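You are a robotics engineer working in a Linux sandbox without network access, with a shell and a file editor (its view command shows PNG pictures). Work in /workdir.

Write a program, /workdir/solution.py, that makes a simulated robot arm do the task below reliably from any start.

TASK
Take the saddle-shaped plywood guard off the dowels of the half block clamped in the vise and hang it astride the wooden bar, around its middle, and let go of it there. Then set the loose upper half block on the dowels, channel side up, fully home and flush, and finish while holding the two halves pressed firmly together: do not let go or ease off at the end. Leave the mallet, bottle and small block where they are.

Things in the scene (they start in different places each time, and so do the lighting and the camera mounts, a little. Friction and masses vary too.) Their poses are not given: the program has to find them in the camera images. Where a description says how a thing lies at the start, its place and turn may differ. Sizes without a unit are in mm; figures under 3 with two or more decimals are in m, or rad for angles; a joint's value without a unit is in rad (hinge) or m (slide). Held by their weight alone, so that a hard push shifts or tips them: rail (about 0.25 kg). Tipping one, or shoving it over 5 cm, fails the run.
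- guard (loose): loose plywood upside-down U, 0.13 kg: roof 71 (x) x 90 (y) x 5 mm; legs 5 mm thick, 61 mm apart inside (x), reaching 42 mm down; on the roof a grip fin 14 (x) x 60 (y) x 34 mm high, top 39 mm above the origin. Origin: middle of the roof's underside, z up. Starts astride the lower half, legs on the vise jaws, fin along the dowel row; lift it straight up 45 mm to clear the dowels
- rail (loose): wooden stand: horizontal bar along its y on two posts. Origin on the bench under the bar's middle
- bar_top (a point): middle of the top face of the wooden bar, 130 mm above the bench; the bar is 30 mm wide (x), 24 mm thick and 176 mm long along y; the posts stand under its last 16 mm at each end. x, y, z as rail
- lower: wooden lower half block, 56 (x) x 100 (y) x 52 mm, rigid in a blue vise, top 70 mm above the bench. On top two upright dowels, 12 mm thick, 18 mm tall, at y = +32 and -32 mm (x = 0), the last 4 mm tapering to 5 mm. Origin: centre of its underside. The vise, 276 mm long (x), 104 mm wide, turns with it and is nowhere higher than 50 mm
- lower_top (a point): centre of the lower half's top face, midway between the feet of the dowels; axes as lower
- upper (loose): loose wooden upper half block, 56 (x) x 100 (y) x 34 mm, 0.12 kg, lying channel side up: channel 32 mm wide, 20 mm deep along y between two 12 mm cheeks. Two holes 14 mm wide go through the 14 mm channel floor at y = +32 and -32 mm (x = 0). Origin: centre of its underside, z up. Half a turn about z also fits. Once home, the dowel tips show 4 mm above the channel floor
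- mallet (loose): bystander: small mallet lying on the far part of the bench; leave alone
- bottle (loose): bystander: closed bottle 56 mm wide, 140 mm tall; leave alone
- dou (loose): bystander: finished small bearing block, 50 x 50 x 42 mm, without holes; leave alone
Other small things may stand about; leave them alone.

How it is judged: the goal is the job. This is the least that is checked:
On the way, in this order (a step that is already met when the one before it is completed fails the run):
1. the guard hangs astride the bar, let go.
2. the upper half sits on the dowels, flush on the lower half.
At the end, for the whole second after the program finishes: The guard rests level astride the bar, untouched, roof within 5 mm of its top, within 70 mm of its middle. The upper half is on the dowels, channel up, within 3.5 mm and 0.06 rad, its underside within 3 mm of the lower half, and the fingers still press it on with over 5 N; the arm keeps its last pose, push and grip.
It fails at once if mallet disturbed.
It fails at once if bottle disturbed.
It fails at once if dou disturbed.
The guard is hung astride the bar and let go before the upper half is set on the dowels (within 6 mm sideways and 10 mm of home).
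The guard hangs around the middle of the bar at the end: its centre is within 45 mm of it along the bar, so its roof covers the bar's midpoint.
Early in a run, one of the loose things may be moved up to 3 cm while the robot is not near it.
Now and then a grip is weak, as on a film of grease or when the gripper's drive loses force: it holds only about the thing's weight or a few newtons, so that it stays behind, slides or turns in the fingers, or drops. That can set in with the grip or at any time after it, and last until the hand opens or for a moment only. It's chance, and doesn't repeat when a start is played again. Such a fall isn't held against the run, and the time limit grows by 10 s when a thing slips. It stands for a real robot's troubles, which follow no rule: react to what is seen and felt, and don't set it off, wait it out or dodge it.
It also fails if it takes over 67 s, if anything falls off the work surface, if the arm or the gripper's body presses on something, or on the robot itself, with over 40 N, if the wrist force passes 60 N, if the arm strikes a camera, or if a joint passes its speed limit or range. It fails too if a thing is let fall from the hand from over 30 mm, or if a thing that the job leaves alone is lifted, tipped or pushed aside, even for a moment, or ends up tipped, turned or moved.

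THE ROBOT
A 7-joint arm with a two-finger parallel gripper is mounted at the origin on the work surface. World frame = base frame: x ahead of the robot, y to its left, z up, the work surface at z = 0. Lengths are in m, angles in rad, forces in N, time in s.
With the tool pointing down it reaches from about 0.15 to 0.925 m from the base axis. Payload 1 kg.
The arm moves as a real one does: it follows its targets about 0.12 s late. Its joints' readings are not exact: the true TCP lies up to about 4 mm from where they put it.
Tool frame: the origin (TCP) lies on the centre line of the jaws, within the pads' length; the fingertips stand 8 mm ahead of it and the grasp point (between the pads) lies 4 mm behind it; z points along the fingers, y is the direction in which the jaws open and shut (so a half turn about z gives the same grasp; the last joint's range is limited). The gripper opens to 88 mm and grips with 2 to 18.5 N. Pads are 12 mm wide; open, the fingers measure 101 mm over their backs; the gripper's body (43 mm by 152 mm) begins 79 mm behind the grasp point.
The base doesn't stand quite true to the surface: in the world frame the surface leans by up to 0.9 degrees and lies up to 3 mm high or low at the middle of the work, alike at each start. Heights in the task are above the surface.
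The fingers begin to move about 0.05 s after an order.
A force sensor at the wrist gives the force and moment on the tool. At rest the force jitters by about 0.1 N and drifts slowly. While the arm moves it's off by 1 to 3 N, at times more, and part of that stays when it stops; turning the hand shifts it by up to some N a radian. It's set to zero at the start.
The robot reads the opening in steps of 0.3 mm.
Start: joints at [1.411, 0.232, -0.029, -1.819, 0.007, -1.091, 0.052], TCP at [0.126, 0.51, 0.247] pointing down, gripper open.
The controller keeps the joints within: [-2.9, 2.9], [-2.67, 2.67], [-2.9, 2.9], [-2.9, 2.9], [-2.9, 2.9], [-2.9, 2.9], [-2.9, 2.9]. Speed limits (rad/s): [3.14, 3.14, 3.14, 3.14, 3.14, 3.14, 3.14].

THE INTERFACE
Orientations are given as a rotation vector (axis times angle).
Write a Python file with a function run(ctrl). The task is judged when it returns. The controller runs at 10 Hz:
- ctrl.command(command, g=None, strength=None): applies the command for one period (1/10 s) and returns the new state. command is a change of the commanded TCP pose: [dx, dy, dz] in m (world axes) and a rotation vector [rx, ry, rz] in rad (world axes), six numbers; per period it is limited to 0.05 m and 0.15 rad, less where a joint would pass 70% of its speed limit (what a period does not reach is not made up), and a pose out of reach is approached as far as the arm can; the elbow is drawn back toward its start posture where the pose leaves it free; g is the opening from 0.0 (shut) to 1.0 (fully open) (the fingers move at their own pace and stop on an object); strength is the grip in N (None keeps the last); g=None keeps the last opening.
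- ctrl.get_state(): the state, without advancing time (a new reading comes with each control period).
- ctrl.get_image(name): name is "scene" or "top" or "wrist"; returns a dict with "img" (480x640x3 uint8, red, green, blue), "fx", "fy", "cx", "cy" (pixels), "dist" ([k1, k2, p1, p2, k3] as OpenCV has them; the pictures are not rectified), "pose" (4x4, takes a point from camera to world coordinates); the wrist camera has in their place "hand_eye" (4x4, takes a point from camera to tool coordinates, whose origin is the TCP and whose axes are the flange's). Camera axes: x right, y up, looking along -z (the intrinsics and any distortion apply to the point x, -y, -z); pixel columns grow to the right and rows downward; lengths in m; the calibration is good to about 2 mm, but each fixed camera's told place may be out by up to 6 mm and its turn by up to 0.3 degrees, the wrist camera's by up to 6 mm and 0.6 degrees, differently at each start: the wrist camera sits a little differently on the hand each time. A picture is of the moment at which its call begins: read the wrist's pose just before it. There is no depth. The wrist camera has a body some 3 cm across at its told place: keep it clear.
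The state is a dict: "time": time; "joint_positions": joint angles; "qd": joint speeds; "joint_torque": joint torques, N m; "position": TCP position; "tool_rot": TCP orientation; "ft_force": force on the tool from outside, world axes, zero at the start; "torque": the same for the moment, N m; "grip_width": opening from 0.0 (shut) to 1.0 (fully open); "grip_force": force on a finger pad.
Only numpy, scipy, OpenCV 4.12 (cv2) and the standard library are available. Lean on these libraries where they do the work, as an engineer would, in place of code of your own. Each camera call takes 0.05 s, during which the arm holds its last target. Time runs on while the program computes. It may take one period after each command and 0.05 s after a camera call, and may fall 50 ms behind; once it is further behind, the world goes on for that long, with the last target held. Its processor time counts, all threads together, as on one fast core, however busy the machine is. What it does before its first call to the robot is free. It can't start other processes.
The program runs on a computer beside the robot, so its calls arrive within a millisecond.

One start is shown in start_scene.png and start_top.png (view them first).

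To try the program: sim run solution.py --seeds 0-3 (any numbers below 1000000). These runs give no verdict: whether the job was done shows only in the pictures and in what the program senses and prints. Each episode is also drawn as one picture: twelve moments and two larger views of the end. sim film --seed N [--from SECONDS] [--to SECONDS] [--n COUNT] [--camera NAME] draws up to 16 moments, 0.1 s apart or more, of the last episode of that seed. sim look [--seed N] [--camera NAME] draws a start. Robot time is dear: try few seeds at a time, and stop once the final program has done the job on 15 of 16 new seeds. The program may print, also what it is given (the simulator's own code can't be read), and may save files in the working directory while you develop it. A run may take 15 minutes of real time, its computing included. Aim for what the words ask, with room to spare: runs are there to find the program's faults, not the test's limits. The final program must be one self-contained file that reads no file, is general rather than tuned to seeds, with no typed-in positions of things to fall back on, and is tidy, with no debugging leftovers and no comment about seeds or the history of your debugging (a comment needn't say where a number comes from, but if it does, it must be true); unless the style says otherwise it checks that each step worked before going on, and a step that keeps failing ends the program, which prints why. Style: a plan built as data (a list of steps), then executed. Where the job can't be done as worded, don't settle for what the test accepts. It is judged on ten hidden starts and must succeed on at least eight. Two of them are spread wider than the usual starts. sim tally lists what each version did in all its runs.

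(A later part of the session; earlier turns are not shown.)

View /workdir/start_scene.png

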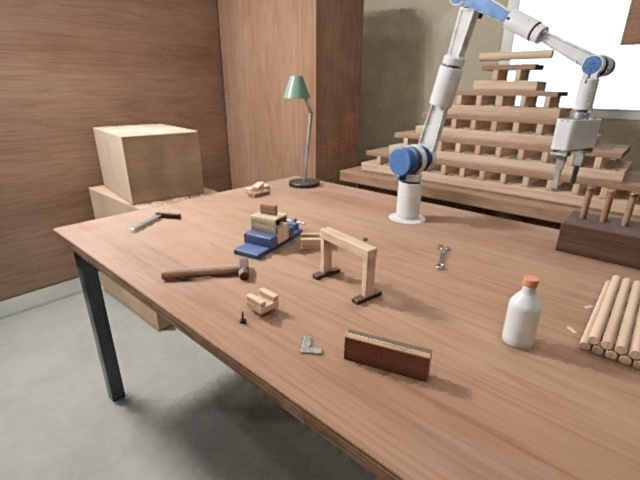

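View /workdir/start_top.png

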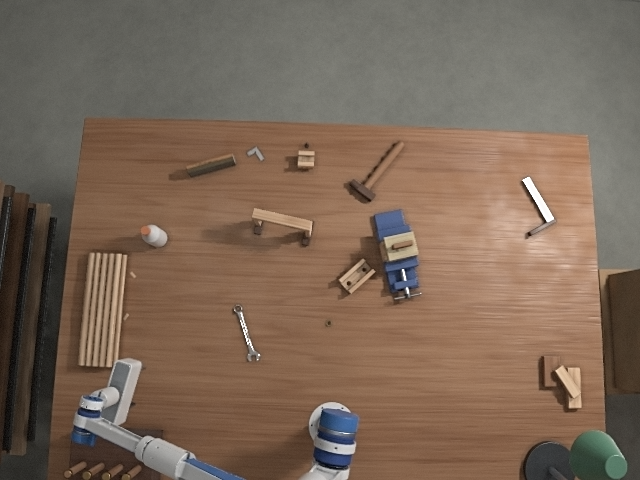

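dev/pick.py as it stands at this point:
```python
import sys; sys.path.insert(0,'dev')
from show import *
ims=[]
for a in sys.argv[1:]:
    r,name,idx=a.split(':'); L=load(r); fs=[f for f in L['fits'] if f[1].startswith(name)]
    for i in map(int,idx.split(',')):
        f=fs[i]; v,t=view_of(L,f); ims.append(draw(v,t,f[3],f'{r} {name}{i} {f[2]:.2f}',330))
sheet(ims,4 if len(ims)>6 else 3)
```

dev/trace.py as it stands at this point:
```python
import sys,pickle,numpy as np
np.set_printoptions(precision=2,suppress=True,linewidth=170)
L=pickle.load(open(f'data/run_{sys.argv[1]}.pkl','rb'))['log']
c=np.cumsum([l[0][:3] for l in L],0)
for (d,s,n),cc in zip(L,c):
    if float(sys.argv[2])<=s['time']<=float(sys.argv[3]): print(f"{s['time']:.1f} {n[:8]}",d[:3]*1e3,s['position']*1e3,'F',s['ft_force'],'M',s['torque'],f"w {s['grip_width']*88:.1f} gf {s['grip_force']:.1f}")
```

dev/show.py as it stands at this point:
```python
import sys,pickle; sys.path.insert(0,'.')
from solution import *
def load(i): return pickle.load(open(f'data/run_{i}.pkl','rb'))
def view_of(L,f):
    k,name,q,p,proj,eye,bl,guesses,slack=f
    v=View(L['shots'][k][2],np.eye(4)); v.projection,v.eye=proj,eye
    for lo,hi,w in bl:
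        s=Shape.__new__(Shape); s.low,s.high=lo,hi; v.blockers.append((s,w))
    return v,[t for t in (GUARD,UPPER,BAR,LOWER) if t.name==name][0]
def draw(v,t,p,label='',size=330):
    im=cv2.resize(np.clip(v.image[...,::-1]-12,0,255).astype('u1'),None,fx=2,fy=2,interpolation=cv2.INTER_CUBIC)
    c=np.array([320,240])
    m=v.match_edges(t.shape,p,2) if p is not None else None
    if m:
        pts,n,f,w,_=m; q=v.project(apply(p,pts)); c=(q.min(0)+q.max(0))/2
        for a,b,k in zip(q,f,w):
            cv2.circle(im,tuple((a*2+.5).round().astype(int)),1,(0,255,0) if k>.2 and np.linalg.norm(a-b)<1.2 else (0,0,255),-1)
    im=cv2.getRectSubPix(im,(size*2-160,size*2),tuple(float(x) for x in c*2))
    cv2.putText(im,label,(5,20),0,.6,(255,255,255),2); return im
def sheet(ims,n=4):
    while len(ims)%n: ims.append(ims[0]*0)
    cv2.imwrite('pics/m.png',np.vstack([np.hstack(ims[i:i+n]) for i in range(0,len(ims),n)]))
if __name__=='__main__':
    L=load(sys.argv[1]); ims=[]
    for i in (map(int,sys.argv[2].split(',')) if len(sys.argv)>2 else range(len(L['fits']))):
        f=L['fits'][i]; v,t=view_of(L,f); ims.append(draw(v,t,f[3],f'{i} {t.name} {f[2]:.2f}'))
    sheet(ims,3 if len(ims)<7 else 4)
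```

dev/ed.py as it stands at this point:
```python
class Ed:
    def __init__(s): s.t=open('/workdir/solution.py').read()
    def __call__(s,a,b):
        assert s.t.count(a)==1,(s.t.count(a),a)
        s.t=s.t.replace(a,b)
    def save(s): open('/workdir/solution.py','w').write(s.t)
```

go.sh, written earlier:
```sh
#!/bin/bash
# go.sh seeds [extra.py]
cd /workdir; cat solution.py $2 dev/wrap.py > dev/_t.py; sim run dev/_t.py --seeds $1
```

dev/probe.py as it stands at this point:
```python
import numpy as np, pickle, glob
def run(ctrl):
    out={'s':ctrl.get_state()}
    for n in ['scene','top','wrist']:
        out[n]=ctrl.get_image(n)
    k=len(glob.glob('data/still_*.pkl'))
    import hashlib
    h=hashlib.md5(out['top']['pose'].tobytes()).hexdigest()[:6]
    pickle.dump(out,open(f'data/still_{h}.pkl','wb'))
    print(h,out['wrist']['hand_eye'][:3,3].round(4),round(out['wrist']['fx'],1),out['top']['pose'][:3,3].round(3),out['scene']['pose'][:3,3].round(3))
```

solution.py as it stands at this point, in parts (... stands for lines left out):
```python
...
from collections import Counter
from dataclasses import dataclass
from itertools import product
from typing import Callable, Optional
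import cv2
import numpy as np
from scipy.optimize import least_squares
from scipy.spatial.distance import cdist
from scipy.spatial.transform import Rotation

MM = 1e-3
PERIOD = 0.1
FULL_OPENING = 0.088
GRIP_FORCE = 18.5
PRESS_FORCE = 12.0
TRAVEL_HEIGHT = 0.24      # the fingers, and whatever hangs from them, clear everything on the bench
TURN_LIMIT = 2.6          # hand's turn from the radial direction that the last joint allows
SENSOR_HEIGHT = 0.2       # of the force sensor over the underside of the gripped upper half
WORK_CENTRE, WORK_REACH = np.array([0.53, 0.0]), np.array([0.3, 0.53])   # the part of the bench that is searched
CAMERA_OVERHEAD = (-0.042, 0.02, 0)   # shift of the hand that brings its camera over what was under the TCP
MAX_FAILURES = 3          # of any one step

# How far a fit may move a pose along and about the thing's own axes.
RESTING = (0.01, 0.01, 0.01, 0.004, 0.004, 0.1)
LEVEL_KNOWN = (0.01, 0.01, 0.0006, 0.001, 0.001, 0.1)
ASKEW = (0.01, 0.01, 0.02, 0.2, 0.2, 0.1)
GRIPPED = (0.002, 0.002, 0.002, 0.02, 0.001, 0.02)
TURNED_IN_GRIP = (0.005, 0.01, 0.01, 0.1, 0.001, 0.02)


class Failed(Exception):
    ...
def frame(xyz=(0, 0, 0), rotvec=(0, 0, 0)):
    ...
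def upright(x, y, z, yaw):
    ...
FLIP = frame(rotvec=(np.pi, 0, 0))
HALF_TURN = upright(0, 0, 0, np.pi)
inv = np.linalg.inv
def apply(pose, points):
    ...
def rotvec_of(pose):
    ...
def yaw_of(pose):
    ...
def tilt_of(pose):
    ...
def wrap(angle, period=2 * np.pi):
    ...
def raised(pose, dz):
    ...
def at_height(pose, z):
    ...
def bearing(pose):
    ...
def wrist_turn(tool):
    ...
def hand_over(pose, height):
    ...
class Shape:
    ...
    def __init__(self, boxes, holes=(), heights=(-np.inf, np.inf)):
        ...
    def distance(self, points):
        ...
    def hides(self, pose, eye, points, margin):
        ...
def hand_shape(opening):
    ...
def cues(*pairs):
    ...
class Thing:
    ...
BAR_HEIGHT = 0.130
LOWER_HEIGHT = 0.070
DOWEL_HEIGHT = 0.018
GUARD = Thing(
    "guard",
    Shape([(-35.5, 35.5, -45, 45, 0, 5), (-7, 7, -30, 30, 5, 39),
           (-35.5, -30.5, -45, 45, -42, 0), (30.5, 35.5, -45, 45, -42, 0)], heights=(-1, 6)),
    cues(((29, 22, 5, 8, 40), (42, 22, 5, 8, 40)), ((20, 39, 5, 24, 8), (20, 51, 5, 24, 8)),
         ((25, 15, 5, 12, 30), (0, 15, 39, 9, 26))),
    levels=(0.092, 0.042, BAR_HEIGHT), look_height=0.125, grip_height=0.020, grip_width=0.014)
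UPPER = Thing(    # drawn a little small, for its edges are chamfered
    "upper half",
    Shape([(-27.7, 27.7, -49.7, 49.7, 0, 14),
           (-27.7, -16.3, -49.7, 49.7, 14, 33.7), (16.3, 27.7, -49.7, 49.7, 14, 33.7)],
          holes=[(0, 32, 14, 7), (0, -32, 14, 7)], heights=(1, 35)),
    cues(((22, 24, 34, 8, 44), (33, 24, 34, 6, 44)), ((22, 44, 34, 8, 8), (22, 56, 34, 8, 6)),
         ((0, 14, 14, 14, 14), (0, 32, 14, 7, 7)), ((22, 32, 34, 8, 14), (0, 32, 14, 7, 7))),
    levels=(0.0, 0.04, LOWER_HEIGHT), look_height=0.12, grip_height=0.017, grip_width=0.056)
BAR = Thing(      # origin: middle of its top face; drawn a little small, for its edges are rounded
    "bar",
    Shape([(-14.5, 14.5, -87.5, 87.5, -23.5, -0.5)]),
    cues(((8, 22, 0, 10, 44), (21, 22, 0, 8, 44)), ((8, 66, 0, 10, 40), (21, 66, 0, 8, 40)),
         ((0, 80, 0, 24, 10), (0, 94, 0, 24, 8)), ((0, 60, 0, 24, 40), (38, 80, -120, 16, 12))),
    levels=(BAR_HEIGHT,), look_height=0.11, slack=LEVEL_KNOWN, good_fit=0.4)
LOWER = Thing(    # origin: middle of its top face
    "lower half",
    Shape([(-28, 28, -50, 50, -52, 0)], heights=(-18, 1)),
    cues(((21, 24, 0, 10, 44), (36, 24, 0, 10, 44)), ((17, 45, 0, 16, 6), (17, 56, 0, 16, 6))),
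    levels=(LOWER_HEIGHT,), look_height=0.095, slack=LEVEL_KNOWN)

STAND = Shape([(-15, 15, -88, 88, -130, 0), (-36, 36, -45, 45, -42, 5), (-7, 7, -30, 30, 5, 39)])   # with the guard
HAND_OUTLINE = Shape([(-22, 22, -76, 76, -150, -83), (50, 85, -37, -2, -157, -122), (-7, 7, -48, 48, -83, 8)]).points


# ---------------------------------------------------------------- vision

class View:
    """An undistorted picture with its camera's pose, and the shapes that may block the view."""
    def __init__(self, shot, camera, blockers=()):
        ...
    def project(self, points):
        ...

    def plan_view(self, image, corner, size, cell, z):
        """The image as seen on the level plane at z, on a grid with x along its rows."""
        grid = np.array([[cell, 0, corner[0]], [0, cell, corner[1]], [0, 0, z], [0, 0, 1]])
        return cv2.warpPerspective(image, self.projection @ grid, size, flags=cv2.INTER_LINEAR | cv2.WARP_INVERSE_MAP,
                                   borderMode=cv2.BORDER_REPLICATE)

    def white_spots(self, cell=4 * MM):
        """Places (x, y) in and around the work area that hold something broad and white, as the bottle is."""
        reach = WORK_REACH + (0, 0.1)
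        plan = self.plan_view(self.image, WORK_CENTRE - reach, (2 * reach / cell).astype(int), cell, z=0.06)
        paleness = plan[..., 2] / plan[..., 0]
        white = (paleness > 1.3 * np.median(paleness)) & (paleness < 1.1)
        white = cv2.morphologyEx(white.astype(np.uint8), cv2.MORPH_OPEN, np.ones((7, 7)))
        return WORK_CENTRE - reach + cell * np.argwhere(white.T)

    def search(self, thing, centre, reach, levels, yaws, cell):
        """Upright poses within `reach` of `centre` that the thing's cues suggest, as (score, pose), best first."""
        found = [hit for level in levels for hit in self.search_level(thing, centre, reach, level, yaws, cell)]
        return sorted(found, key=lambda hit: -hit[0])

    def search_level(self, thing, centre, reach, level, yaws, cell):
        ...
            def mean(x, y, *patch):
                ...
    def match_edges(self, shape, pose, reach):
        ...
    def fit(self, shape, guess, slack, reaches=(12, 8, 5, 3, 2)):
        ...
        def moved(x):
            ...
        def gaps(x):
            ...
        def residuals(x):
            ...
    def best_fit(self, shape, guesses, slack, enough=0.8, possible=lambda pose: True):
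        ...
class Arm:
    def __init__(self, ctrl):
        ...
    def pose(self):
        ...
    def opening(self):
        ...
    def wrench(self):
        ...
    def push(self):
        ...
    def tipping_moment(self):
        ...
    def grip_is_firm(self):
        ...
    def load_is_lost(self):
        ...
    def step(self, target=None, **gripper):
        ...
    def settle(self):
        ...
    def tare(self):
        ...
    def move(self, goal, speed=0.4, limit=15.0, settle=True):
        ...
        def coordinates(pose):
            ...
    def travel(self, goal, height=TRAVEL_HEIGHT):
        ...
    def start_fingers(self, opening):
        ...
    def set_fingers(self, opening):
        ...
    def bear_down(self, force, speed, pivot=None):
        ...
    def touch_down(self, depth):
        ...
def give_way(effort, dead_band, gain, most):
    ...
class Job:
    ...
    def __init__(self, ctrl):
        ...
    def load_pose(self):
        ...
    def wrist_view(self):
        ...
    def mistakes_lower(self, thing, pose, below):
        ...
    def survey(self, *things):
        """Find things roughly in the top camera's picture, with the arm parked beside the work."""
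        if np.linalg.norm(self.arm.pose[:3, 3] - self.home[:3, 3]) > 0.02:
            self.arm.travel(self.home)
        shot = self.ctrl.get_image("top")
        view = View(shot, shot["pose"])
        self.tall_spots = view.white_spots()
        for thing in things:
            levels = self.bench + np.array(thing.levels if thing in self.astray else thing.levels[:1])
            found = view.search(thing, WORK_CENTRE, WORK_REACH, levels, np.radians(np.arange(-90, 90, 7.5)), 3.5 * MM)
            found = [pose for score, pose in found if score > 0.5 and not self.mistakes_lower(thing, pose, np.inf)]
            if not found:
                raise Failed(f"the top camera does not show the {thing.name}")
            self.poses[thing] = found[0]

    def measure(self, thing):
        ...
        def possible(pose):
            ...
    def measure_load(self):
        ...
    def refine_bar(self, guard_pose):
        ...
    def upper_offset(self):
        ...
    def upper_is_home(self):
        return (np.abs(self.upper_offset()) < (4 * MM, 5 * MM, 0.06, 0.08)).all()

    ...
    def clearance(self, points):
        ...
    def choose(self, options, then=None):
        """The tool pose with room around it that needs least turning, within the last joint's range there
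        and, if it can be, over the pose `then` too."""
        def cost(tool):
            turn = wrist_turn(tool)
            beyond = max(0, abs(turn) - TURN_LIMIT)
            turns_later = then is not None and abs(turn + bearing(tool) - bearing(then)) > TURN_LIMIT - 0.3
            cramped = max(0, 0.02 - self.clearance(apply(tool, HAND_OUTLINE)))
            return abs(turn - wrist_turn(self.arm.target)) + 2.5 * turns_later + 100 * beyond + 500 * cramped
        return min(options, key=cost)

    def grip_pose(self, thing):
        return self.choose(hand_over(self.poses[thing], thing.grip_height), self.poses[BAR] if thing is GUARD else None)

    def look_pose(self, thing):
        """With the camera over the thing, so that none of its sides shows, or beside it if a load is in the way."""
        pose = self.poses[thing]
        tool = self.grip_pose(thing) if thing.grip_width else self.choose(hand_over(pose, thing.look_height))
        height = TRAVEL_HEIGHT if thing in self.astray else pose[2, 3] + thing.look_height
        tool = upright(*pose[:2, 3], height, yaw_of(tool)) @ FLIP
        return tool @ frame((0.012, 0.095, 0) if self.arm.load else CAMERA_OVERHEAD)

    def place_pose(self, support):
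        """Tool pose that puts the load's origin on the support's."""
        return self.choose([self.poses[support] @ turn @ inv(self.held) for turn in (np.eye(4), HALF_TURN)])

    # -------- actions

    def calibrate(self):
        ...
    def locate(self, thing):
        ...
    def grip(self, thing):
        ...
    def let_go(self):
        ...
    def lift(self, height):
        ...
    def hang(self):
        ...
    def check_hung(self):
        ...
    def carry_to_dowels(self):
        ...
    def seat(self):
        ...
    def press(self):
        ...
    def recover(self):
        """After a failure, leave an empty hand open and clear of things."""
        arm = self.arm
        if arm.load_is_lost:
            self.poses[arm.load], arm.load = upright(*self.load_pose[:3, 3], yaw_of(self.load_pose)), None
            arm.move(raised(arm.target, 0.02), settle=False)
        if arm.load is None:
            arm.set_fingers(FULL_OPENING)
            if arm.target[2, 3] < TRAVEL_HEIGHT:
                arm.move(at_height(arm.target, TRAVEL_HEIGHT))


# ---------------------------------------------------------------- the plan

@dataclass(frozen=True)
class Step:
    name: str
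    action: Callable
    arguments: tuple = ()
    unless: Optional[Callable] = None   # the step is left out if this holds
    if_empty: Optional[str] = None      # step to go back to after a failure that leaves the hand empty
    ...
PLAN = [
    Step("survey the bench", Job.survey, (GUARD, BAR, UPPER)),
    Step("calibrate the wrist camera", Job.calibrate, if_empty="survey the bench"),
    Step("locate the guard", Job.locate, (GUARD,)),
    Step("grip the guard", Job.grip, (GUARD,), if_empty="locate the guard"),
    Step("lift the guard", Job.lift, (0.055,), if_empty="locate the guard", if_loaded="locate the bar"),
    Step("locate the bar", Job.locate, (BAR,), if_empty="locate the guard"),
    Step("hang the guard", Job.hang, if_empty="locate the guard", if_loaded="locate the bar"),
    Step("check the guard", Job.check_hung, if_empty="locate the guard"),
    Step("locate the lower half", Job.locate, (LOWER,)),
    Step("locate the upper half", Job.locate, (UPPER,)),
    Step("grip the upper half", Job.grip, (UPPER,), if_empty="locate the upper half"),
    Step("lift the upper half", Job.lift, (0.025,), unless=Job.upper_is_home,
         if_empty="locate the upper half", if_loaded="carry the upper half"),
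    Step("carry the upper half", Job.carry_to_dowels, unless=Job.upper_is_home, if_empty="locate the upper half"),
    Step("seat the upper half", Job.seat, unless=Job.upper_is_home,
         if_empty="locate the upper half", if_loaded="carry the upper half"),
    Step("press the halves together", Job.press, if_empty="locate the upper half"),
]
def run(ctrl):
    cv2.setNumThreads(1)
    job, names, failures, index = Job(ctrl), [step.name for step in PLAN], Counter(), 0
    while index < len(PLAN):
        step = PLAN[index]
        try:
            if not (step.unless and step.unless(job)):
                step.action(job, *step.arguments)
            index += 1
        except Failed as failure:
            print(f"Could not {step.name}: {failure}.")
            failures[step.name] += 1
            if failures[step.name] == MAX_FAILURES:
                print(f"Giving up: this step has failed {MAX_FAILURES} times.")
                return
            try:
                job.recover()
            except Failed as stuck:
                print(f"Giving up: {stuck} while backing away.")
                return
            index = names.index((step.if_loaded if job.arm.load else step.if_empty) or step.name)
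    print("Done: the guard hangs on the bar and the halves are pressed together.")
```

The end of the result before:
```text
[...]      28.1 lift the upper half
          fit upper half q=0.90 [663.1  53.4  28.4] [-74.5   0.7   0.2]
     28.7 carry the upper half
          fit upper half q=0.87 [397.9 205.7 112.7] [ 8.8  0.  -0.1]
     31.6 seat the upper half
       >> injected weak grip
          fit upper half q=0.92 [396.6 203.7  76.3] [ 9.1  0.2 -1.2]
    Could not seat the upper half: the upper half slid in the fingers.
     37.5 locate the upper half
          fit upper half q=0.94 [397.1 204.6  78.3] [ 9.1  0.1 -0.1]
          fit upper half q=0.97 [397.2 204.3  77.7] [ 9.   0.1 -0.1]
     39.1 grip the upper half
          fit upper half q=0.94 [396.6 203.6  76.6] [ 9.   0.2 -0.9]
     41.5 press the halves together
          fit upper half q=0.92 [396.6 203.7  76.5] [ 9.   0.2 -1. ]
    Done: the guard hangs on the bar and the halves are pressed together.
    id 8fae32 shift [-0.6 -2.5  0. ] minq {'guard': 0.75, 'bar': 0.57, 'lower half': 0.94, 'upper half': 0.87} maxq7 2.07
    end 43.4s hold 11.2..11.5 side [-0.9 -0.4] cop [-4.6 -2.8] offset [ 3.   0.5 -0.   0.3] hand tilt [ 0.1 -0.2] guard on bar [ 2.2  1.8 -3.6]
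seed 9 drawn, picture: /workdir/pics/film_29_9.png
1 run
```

```bash
cd /workdir; python3 dev/pick.py 8fae32:bar:1,2,3; python3 - <<'E'
import pickle,numpy as np
L=pickle.load(open('data/run_95e861.pkl','rb'))['log']
print([(round(s['time'],1),n,s['ft_force'].round(0)) for d,s,n in L if np.linalg.norm(s['ft_force'])>5 and 'press' not in n])
print([(round(s['time'],1),n,round(s['joint_positions'][6],2)) for d,s,n in L if abs(s['joint_positions'][6])>2.65][::4])
E
python3 dev/trace.py 95e861 37.4 39.2;python3 dev/trace.py 95e861 9.3 10.8
```

View /workdir/pics/m.png

```text
[(23.9, 'hang the guard', array([-1.,  1.,  5.])), (38.4, 'seat the upper half', array([-4.,  2., 12.])), (38.5, 'seat the upper half', array([-17.,  -0.,  20.]))]
[(19.7, 'locate the bar', np.float64(2.65)), (20.1, 'locate the bar', np.float64(2.7)), (20.8, 'hang the guard', np.float64(2.68))]
37.4 carry th [0. 0. 0.] [500.53  84.6  128.92] F [ 0.71  1.69 -1.48] M [-0.01  0.01  0.  ] w 55.9 gf 18.5
37.5 carry th [0. 0. 0.] [501.05  84.62 129.1 ] F [ 0.78  1.58 -1.31] M [ 0.  0. -0.] w 55.9 gf 18.5
37.6 carry th [0. 0. 0.] [501.27  84.74 128.96] F [ 0.68  1.82 -1.39] M [0.   0.   0.01] w 55.9 gf 18.5
37.8 seat the [ 0.03 -0.03 -2.17] [501.5   84.9  128.47] F [ 0.73  1.77 -1.46] M [0.   0.   0.01] w 55.9 gf 18.5
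37.9 seat the [ 0.06 -0.07 -4.77] [501.88  85.04 126.58] F [ 0.98  1.44 -1.16] M [0.02 0.   0.01] w 55.9 gf 18.5
38.0 seat the [ 0.06 -0.07 -4.77] [503.01  85.13 123.1 ] F [ 0.58  1.93 -0.19] M [-0.   -0.   -0.01] w 57.9 gf 0.0
38.1 seat the [ 0.03 -0.03 -2.17] [503.07  85.08 118.82] F [0.61 2.32 0.24] M [ 0.01 -0.    0.  ] w 58.9 gf 0.0
38.2 seat the [0. 0. 0.] [502.3   84.89 115.81] F [ 1.07  1.94 -0.1 ] M [ 0.  0. -0.] w 58.9 gf 0.0
38.3 seat the [0. 0. 0.] [501.89  84.81 114.96] F [ 0.63  1.77 -0.  ] M [-0.   -0.    0.02] w 54.9 gf 0.0
38.4 seat the [0. 0. 0.] [500.67  84.45 114.96] F [-3.93  1.52 11.52] M [-0.12  1.2  -0.01] w 38.9 gf 5.7
38.5 seat the [0.   0.   3.13] [495.77  83.25 114.71] F [-17.38  -0.08  20.49] M [-0.35  3.72 -0.04] w 20.6 gf 10.3
38.6 seat the [0.   0.   6.87] [498.16  83.66 116.2 ] F [ 1.51  2.19 -0.66] M [ 0.01 -0.01 -0.01] w 4.0 gf 0.0
38.7 seat the [0.   0.   6.88] [500.86  84.72 122.29] F [1.05 2.25 0.33] M [-0.   -0.02  0.  ] w 0.3 gf 0.0
38.8 seat the [0.   0.   3.12] [501.6   84.81 129.16] F [ 1.1   1.75 -0.1 ] M [ 0.01 -0.   -0.  ] w 0.3 gf 0.0
38.9 seat the [0. 0. 0.] [501.91  84.8  133.4 ] F [1.21 1.65 0.18] M [0.01 0.02 0.  ] w 4.7 gf 0.0
39.0 seat the [0. 0. 0.] [501.72  84.75 134.42] F [0.95 1.79 0.15] M [ 0.02 -0.01  0.01] w 20.6 gf 0.0
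39.1 seat the [0. 0. 0.] [501.58  84.7  134.74] F [0.72 1.86 0.13] M [-0.    0.    0.01] w 38.9 gf 0.0
39.2 seat the [0. 0. 0.] [501.65  84.73 135.11] F [0.76 1.99 0.01] M [-0.  0. -0.] w 57.9 gf 0.0
9.3 grip the [0. 0. 0.] [501.94  87.2  117.52] F [0.89 1.93 0.51] M [-0.02  0.06  0.01] w 14.0 gf 18.5
9.5 lift the [0.   0.   1.89] [501.91  87.2  117.59] F [ 0.72  2.18 -1.56] M [-0.    0.02  0.01] w 14.0 gf 18.5
9.6 lift the [0.   0.   5.05] [501.17  87.09 118.87] F [ 0.87  2.28 -1.2 ] M [0.01 0.01 0.01] w 14.0 gf 18.5
9.7 lift the [0.   0.   7.32] [500.56  86.94 123.05] F [ 0.89  1.49 -1.51] M [ 0.04 -0.11  0.02] w 14.0 gf 18.5
9.8 lift the [0.   0.   8.68] [500.87  86.98 130.39] F [ 0.94  1.94 -1.08] M [ 0.01 -0.   -0.  ] w 14.0 gf 18.5
9.9 lift the [0.   0.   9.13] [501.42  87.08 139.18] F [ 0.94  1.87 -1.  ] M [-0.   -0.    0.01] w 14.0 gf 18.5
10.0 lift the [0.   0.   8.68] [502.    87.18 148.55] F [ 0.68  1.56 -0.25] M [0.01 0.01 0.01] w 15.6 gf 0.0
10.1 lift the [0.   0.   7.32] [502.47  87.29 157.51] F [0.26 1.89 0.01] M [ 0.01 -0.02  0.  ] w 17.0 gf 0.0
10.2 lift the [0.   0.   5.05] [502.4   87.29 164.72] F [0.43 2.   0.21] M [ 0.01 -0.01 -0.01] w 17.0 gf 0.0
10.3 lift the [0.   0.   1.89] [502.33  87.29 169.74] F [1.06 2.45 0.52] M [ 0.  0. -0.] w 13.0 gf 0.0
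10.4 lift the [0. 0. 0.] [502.2   87.27 172.01] F [ 0.96  2.05 -0.  ] M [ 0.01 -0.   -0.01] w 2.0 gf 0.0
10.5 lift the [0.   0.   3.12] [501.81  87.19 172.73] F [ 0.79  2.03 -0.35] M [0.01 0.   0.  ] w 0.3 gf 0.0
10.6 lift the [0.   0.   6.87] [501.55  87.11 175.45] F [ 0.58  1.72 -0.19] M [0.   0.01 0.  ] w 0.3 gf 0.0
10.7 lift the [0.   0.   6.88] [501.81  87.16 181.5 ] F [0.77 2.37 0.28] M [-0.01 -0.01 -0.01] w 0.3 gf 0.0
10.8 lift the [0.   0.   3.12] [502.27  87.26 188.14] F [ 1.15  1.96 -0.24] M [ 0.01 -0.   -0.  ] w 0.3 gf 0.0
```

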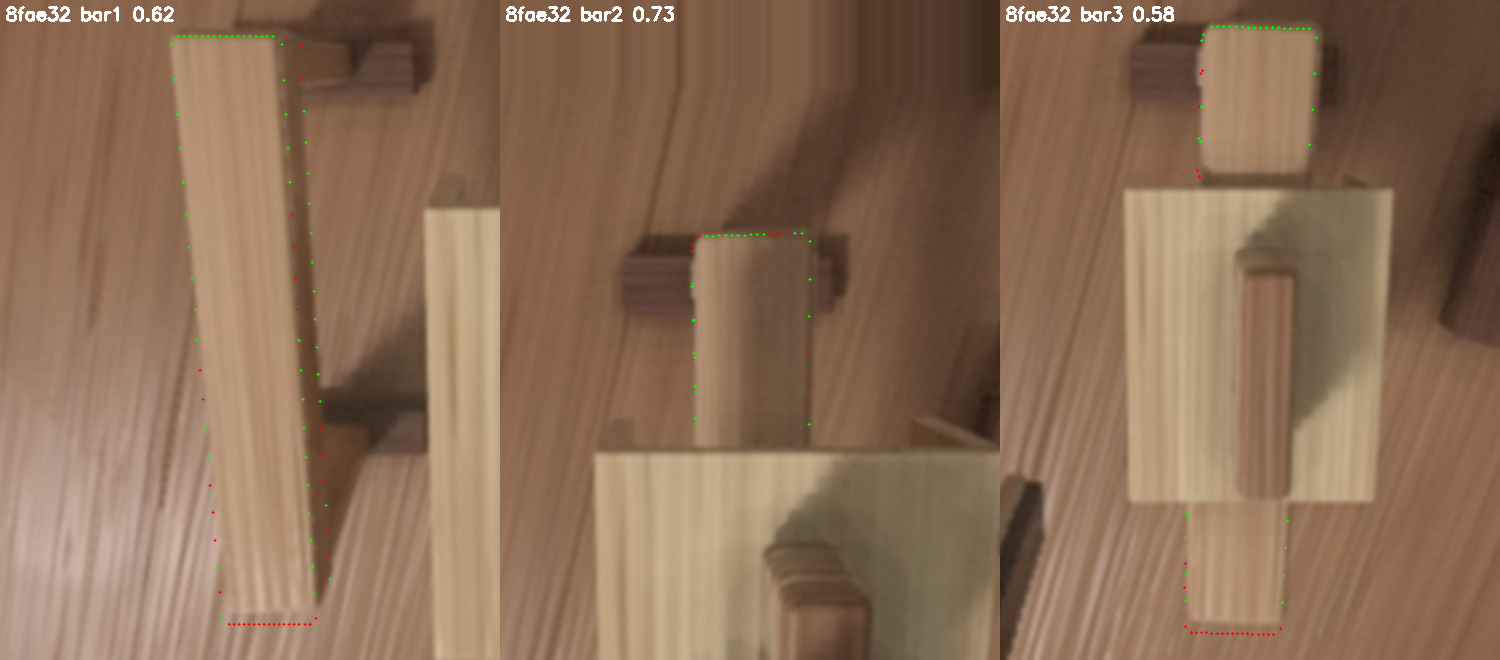

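```bash
cd /workdir; cat > dev/t7.py <<'E'
import sys,glob; sys.path.insert(0,'dev')
from show import *
np.set_printoptions(precision=1,suppress=True,linewidth=200)
for g in sorted(glob.glob('data/run_*')):
  r=g[9:15]; L=load(r); f=[f for f in L['fits'] if f[1]=='bar'][0]
  hung=[x for x in L['fits'] if x[1]=='guard'][-1][3]
  v,t=view_of(L,f); o=[]
  for sz in (.0006,.0012,.002,.004):
    q,p=v.best_fit(t.shape,f[7],(.01,.01,sz,.001,.001,.1)); o.append(f'{q:.2f} {(inv(hung)@p)[:3,3]*1e3}')
  print(r,*o,sep='   ')
E
python3 dev/t7.py
```

```text
02ba64   0.95 [-0.  -2.1  1.3]   0.95 [-0.  -2.1  1.3]   0.95 [-0.  -2.1  1.3]   0.95 [-0.  -2.1  1.3]
1d137b   0.72 [-1.8 -0.9  3.1]   0.95 [-2.7 -0.8 -0.4]   0.96 [-2.8 -0.8 -0.7]   0.95 [-2.8 -0.8 -0.8]
27efcf   0.84 [-0.4  0.5 -0.7]   0.87 [-0.6  0.3 -1.2]   0.87 [-0.6  0.3 -1.4]   0.88 [-0.6  0.3 -1.4]
761912   0.92 [ 0.1  0.4 -1.4]   0.91 [ 0.4  0.5 -0.7]   0.85 [ 0.5  0.5 -0.6]   0.90 [ 0.4  0.5 -0.6]
83059e   0.89 [-0.1 -1.3 -0.3]   0.89 [-0.1 -1.3 -0.3]   0.89 [-0.1 -1.3 -0.3]   0.89 [-0.1 -1.3 -0.3]
88058b   0.70 [-1.3  0.8 -0.7]   0.70 [-1.4  0.7 -1.1]   0.72 [-1.4  0.6 -1.3]   0.72 [-1.4  0.6 -1.3]
8fae32   0.57 [-0.3 -0.4  3.8]   0.56 [-0.4 -0.4  3.5]   0.62 [-0.7 -0.3  2.4]   0.74 [-1.9  0.3 -1.7]
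95e861   0.87 [-0.5 -2.3 -0.3]   0.89 [-0.7 -2.3  0.2]   0.86 [-0.8 -2.3  0.3]   0.86 [-0.8 -2.3  0.4]
f6b851   0.85 [-0.5 -1.1 -0.4]   0.85 [-0.5 -1.1 -0.5]   0.85 [-0.5 -1.1 -0.5]   0.85 [-0.5 -1.1 -0.6]
fa45df   0.56 [-0.1  0.7  3.8]   0.62 [-1.6  5.6  5.7]   0.61 [-1.5  5.7  6. ]   0.60 [-1.5  5.7  6.1]
```

```bash
cd /workdir; python3 - <<'E'
import sys; sys.path.insert(0,'dev')
from ed import Ed
rep=Ed()
rep("0.01, 0.01, 0.0006, 0.001","0.01, 0.01, 0.001, 0.001")
rep("TURN_LIMIT = 2.6 ","REACH_LIMIT = 0.82        # from the base axis, short of where the arm is stretched out\nTURN_LIMIT = 2.55")
rep("""            beyond = max(0, abs(turn) - TURN_LIMIT)
""","""            beyond = max(0, abs(turn) - TURN_LIMIT) + 2 * max(0, np.linalg.norm(tool[:2, 3]) - REACH_LIMIT)
""")
rep("within the last joint's range there\n        and, if it can be, over the pose `then` too.","within reach and the last joint's range,\n        if it can be over the pose `then` too.")
a=rep.t.index("        tool = self.grip_pose(thing) if thing.grip_width"); b=rep.t.index("    def place_pose")
rep.t=rep.t[:a]+'''        height = TRAVEL_HEIGHT if thing in self.astray else pose[2, 3] + thing.look_height
        shift = frame((0.012, 0.095, 0) if self.arm.load else CAMERA_OVERHEAD)
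        tools = [self.grip_pose(thing)] if thing.grip_width else hand_over(pose, 0)
        return self.choose([upright(*pose[:2, 3], height, yaw_of(tool)) @ FLIP @ shift for tool in tools])

'''+rep.t[b:]
rep("""            arm.move(raised(arm.target, 0.02), settle=False)
""","""            arm.step(raised(arm.pose, 0.01), g=arm.state["grip_width"])
            arm.move(raised(arm.target, 0.01), settle=False)
""")
rep("(4 * MM, 5 * MM, 0.06, 0.08)","(6 * MM, 5 * MM, 0.06, 0.08)")
rep('''    print("Done: the guard hangs on the bar and the halves are pressed together.")
''','''    print(job.summary())
''')
rep('''

# ---------------------------------------------------------------- the plan''','''
    def summary(self):
        across, along, _ = (inv(self.poses[BAR]) @ self.poses[GUARD])[:3, 3] / MM
        sideways, gap = np.array(self.upper_offset()[:2]) / MM
        return (f"Done. The guard hangs {across:.0f} mm across and {along:.0f} mm along from the bar's middle. "
                f"The upper half is seen {sideways:.1f} mm beside and {gap:.1f} mm above home, "
                f"held down with {self.arm.push[2]:.0f} N.")


# ---------------------------------------------------------------- the plan''')
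rep.save()
E
cat > dev/t8.py <<'E'
import sys,glob; sys.path.insert(0,'dev')
from show import *
np.set_printoptions(precision=2,suppress=True,linewidth=200)
shots=[pickle.load(open(f,'rb'))['top'] for f in sorted(glob.glob('data/still_*'))] if len(sys.argv)<2 else [load(r)['shots'][0][2] for r in sys.argv[1:]]
for s in shots:
    v=View(s,s['pose']); o=[]; P={}
    for t in (GUARD,BAR,UPPER):
        best=v.search(t,WORK_CENTRE,WORK_REACH,t.levels[:1],np.radians(np.arange(-90,90,7.5)),3.5*MM)[0]; P[t]=best[1]
        im=v.image.copy(); c=v.project(best[1][None,:3,3])[0]
        v2=View(s,s['pose']); m=np.zeros((480,640),'u1')
        pts=v.project(apply(best[1],t.shape.points)); cv2.fillConvexPoly(m,cv2.convexHull(pts.astype('i4')),1); m=cv2.dilate(m,np.ones((7,7)))
        v2.image[m>0]=np.median(v.image[150:350,100:550],axis=(0,1))
        sec=v2.search(t,WORK_CENTRE,WORK_REACH,t.levels[:1],np.radians(np.arange(-90,90,7.5)),3.5*MM)[0]
        o.append(f'{t.name} {best[0]:.2f} / {sec[0]:.2f} at {sec[1][:2,3]}')
    w=v.white_spots(); cl=[STAND.distance(apply(inv(P[BAR])@g,HAND_OUTLINE)).min()*1e3 for g in hand_over(P[UPPER],.017)]
    print(*o,'white',len(w),w[w[:,1]>0].mean(0),'clear',np.round(cl),sep=' | ')
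E
python3 dev/t8.py
```

```text
guard 0.93 / 0.68 at [0.62 0.09] | bar 0.94 / 0.57 at [0.67 0.12] | upper half 0.95 / 0.63 at [0.44 0.26] | white | 208 | [0.49 0.54] | clear | [225. 215.]
guard 0.81 / 0.51 at [0.57 0.12] | bar 0.92 / 0.49 at [ 0.51 -0.19] | upper half 0.92 / 0.57 at [ 0.53 -0.18] | white | 190 | [0.43 0.53] | clear | [11. 11.]
guard 0.90 / 0.64 at [ 0.64 -0.03] | bar 0.89 / 0.52 at [ 0.67 -0.07] | upper half 0.94 / 0.57 at [0.34 0.21] | white | 187 | [0.53 0.52] | clear | [102. 102.]
guard 0.94 / 0.75 at [ 0.37 -0.3 ] | bar 0.94 / 0.51 at [ 0.47 -0.12] | upper half 0.94 / 0.64 at [ 0.36 -0.04] | white | 198 | [0.46 0.55] | clear | [531. 531.]
guard 0.98 / 0.59 at [ 0.78 -0.05] | bar 0.84 / 0.61 at [ 0.8  -0.09] | upper half 0.93 / 0.66 at [ 0.54 -0.04] | white | 182 | [0.5  0.51] | clear | [453. 432.]
guard 0.95 / 0.73 at [0.47 0.04] | bar 0.95 / 0.62 at [0.47 0.08] | upper half 0.97 / 0.66 at [ 0.51 -0.34] | white | 162 | [0.53 0.53] | clear | [43. 73.]
guard 0.96 / 0.62 at [0.61 0.19] | bar 0.85 / 0.58 at [0.58 0.16] | upper half 0.94 / 0.69 at [0.66 0.  ] | white | 170 | [0.53 0.49] | clear | [425. 368.]
guard 0.87 / 0.59 at [ 0.48 -0.32] | bar 0.97 / 0.51 at [ 0.8  -0.07] | upper half 0.98 / 0.61 at [ 0.51 -0.1 ] | white | 177 | [0.46 0.57] | clear | [ 97. 159.]
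guard 0.75 / 0.43 at [0.43 0.32] | bar 0.87 / 0.50 at [0.56 0.31] | upper half 0.91 / 0.54 at [0.47 0.01] | white | 178 | [0.43 0.52] | clear | [132. 195.]
guard 0.92 / 0.79 at [0.61 0.02] | bar 0.93 / 0.57 at [0.5  0.24] | upper half 0.97 / 0.68 at [0.38 0.23] | white | 191 | [0.47 0.53] | clear | [200. 190.]
guard 0.94 / 0.69 at [ 0.55 -0.21] | bar 0.90 / 0.56 at [0.42 0.45] | upper half 0.90 / 0.68 at [0.49 0.08] | white | 154 | [0.47 0.51] | clear | [452. 452.]
guard 0.95 / 0.65 at [0.65 0.05] | bar 0.91 / 0.51 at [0.38 0.16] | upper half 0.95 / 0.66 at [0.39 0.21] | white | 173 | [0.57 0.56] | clear | [111.  85.]
```

```bash
cd /workdir; python3 - <<'E'
import sys; sys.path.insert(0,'dev')
from ed import Ed
rep=Ed()
a=rep.t.index("    def white_spots"); b=rep.t.index("    def search(self")
rep.t=rep.t[:a]+'''    def white_and_blue(self, cell=4 * MM):
        """Places (x, y) about the work area that hold something broad and white (the bottle) or blue (the vise)."""
        reach = WORK_REACH + (0, 0.1)
        plan = self.plan_view(self.image, WORK_CENTRE - reach, (2 * reach / cell).astype(int), cell, z=0.06)
        blueness = plan[..., 2] / plan[..., 0]
        masks = (blueness > 1.3 * np.median(blueness)) & (blueness < 1.1), blueness > 1.15
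        masks = [cv2.morphologyEx(mask.astype(np.uint8), cv2.MORPH_OPEN, np.ones((7, 7))) for mask in masks]
        return [WORK_CENTRE - reach + cell * np.argwhere(mask.T) for mask in masks]

'''+rep.t[b:]
rep("self.tall_spots = view.white_spots()","self.tall_spots, vise = view.white_and_blue()")
rep("""            found = view.search(thing, WORK_CENTRE, WORK_REACH, levels, np.radians(np.arange(-90, 90, 7.5)), 3.5 * MM)
""","""            on_vise = thing is GUARD and thing not in self.astray and len(vise)
            centre, reach = (np.median(vise, axis=0), 0.11) if on_vise else (WORK_CENTRE, WORK_REACH)
            found = view.search(thing, centre, reach, levels, np.radians(np.arange(-90, 90, 7.5)), 3.5 * MM)
""")
rep("""(50, 85, -37, -2, -157, -122), (-7, 7, -48, 48, -83, 8)]).points""","""(50, 85, -37, -2, -157, -122)]).points   # body and camera""")
rep("""        return self.choose(hand_over(self.poses[thing], thing.grip_height), self.poses[BAR] if thing is GUARD else None)
""","""        \"\"\"At the thing's middle, or further along it if the hand has too little room there.\"\"\"
        then = self.poses[BAR] if thing is GUARD else None
        tools = [self.choose(hand_over(self.poses[thing] @ frame((0, along, 0)), thing.grip_height), then)
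                 for along in (0, 0.018, -0.018)]
        return max(tools, key=lambda tool: min(0.012, self.clearance(apply(tool, HAND_OUTLINE))))
""")
rep.save()
E
python3 - <<'E'
import sys,glob; sys.path.insert(0,'dev')
from show import *
np.set_printoptions(precision=3,suppress=True)
for f in sorted(glob.glob('data/still_*')):
    s=pickle.load(open(f,'rb'))['top']; v=View(s,s['pose']); w,b=v.white_and_blue()
    sc,p=v.search(GUARD,np.median(b,0),.11,[.092],np.radians(np.arange(-90,90,7.5)),.0035)[0]
    print(len(b),round(sc,2),np.median(b,0)-p[:2,3],b.mean(0)-p[:2,3],b.min(0)-p[:2,3],b.max(0)-p[:2,3])
E
dev/go.sh 1,10,11,12,13 dev/quiet.py
```

```text
807 0.94 [-0.037 -0.009] [-0.005 -0.008] [-0.121 -0.077] [0.111 0.059]
780 0.81 [-0.048  0.005] [-0.014  0.005] [-0.128 -0.055] [0.109 0.069]
750 0.9 [ 0.043 -0.013] [ 0.002 -0.01 ] [-0.12  -0.069] [0.115 0.051]
784 0.94 [-0.03   0.005] [0.002 0.006] [-0.118 -0.059] [0.118 0.069]
747 0.98 [-0.044  0.005] [-0.009  0.005] [-0.124 -0.055] [0.112 0.065]
860 0.95 [-0.041  0.009] [-0.007  0.009] [-0.125 -0.043] [0.112 0.056]
759 0.96 [-0.051  0.002] [-0.02   0.001] [-0.131 -0.062] [0.105 0.062]
885 0.87 [-0.041 -0.006] [-0.005 -0.006] [-0.125 -0.061] [0.115 0.047]
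541 0.75 [ 0.061 -0.023] [ 0.016 -0.02 ] [-0.115 -0.059] [0.113 0.029]
846 0.92 [-0.04  -0.006] [-0.005 -0.005] [-0.124 -0.061] [0.116 0.051]
751 0.94 [-0.034  0.002] [-0.001 -0.   ] [-0.122 -0.054] [0.114 0.054]
821 0.95 [-0.044 -0.006] [-0.009 -0.005] [-0.128 -0.062] [0.112 0.05 ]
seed 1: ran (43.24 s, 0.94 s of it while the program computed)
  peaks (forces smoothed over 0.04 s; joint_speed as a share of its limit): {'wrist_N': 15.4, 'joint_speed': 0.46}
  printed:
    Done. The guard hangs 0 mm across and 1 mm along from the bar's middle. The upper half is seen 0.9 mm beside and 0.8 mm above home, held down with 11 N.
    id 83059e shift [3.  4.4 0. ] minq {'guard': 0.8, 'bar': 0.81, 'lower half': 1.0, 'upper half': 0.76} maxq7 2.16
    end 40.9s hold 11.1..11.4 side [-0.3 -0.1] cop [5.4 2.4] offset [ 0.9  0.8 -0.   0.8] hand tilt [0.7 0.5] guard on bar [ 0.1  0.5 -1. ]
seed 10: ran (44.57 s, 1.27 s of it while the program computed)
  peaks (forces smoothed over 0.04 s; joint_speed as a share of its limit): {'wrist_N': 13.0, 'joint_speed': 0.54}
  printed:
    Could not lift the guard: the guard slipped out of the fingers.
    Done. The guard hangs -0 mm across and 1 mm along from the bar's middle. The upper half is seen 0.9 mm beside and 0.3 mm above home, held down with 11 N.
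    id 20c83b shift [3.7 4.6 0. ] minq {'guard': 0.78, 'bar': 0.84, 'lower half': 0.91, 'upper half': 0.82} maxq7 2.38
    end 42.3s hold 10.7..11.6 side [-0.7 -0.6] cop [13.8 -4.6] offset [ 0.9  0.3 -0.   0.5] hand tilt [0.5 0.1] guard on bar [-0.2  0.7  0.2]
seed 11: ran (38.84 s, 0.69 s of it while the program computed)
  peaks (forces smoothed over 0.04 s; joint_speed as a share of its limit): {'wrist_N': 12.42, 'joint_speed': 0.44}
  printed:
    Done. The guard hangs -0 mm across and -2 mm along from the bar's middle. The upper half is seen 2.2 mm beside and 0.8 mm above home, held down with 12 N.
    id 78a2d5 shift [ 5.1 -2.6  0. ] minq {'guard': 0.84, 'bar': 0.91, 'lower half': 0.85, 'upper half': 0.8} maxq7 1.56
    end 36.5s hold 11.6..12.0 side [-1.   0.3] cop [-0.9  3.1] offset [2.2 0.8 0.  0.5] hand tilt [ 0.3 -0.4] guard on bar [-0.1 -2.3 -2.1]
seed 12: ran (44.55 s, 1.35 s of it while the program computed)
  peaks (forces smoothed over 0.04 s; joint_speed as a share of its limit): {'wrist_N': 10.82, 'joint_speed': 0.42}
  printed:
    Could not press the halves together: the upper half is not held down firmly.
    Done. The guard hangs -2 mm across and 0 mm along from the bar's middle. The upper half is seen 1.3 mm beside and 0.7 mm above home, held down with 11 N.
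    id ca2ed3 shift [-1.4  1.2  0. ] minq {'guard': 0.75, 'bar': 0.75, 'lower half': 0.8, 'upper half': 0.84} maxq7 1.6
    end 42.2s hold 10.8..11.0 side [-1.4 -0. ] cop [-5.  -0.4] offset [ 1.3  0.7 -0.2  0.3] hand tilt [-0.  -0.3] guard on bar [-1.6  0.2  1. ]
seed 13: ran (36.45 s, 0.9 s of it while the program computed)
  peaks (forces smoothed over 0.04 s; joint_speed as a share of its limit): {'wrist_N': 10.4, 'joint_speed': 0.42}
  printed:
    Done. The guard hangs -2 mm across and 1 mm along from the bar's middle. The upper half is seen 0.1 mm beside and 0.8 mm above home, held down with 11 N.
    id 2c4cd1 shift [-0.3 -3.5  0. ] minq {'guard': 0.72, 'bar': 0.7, 'lower half': 0.81, 'upper half': 0.75} maxq7 1.83
    end 34.1s hold 11.0..11.2 side [-0.6  0. ] cop [-4.2 -3.2] offset [0.1 0.8 0.  0.3] hand tilt [ 0.1 -0.2] guard on bar [-2.4  0.6 -1.8]
seed 1 drawn, picture: /workdir/pics/film_34_1.png
seed 10 drawn, picture: /workdir/pics/film_34_10.png
seed 11 drawn, picture: /workdir/pics/film_34_11.png
seed 12 drawn, picture: /workdir/pics/film_34_12.png
seed 13 drawn, picture: /workdir/pics/film_34_13.png
5 run
```

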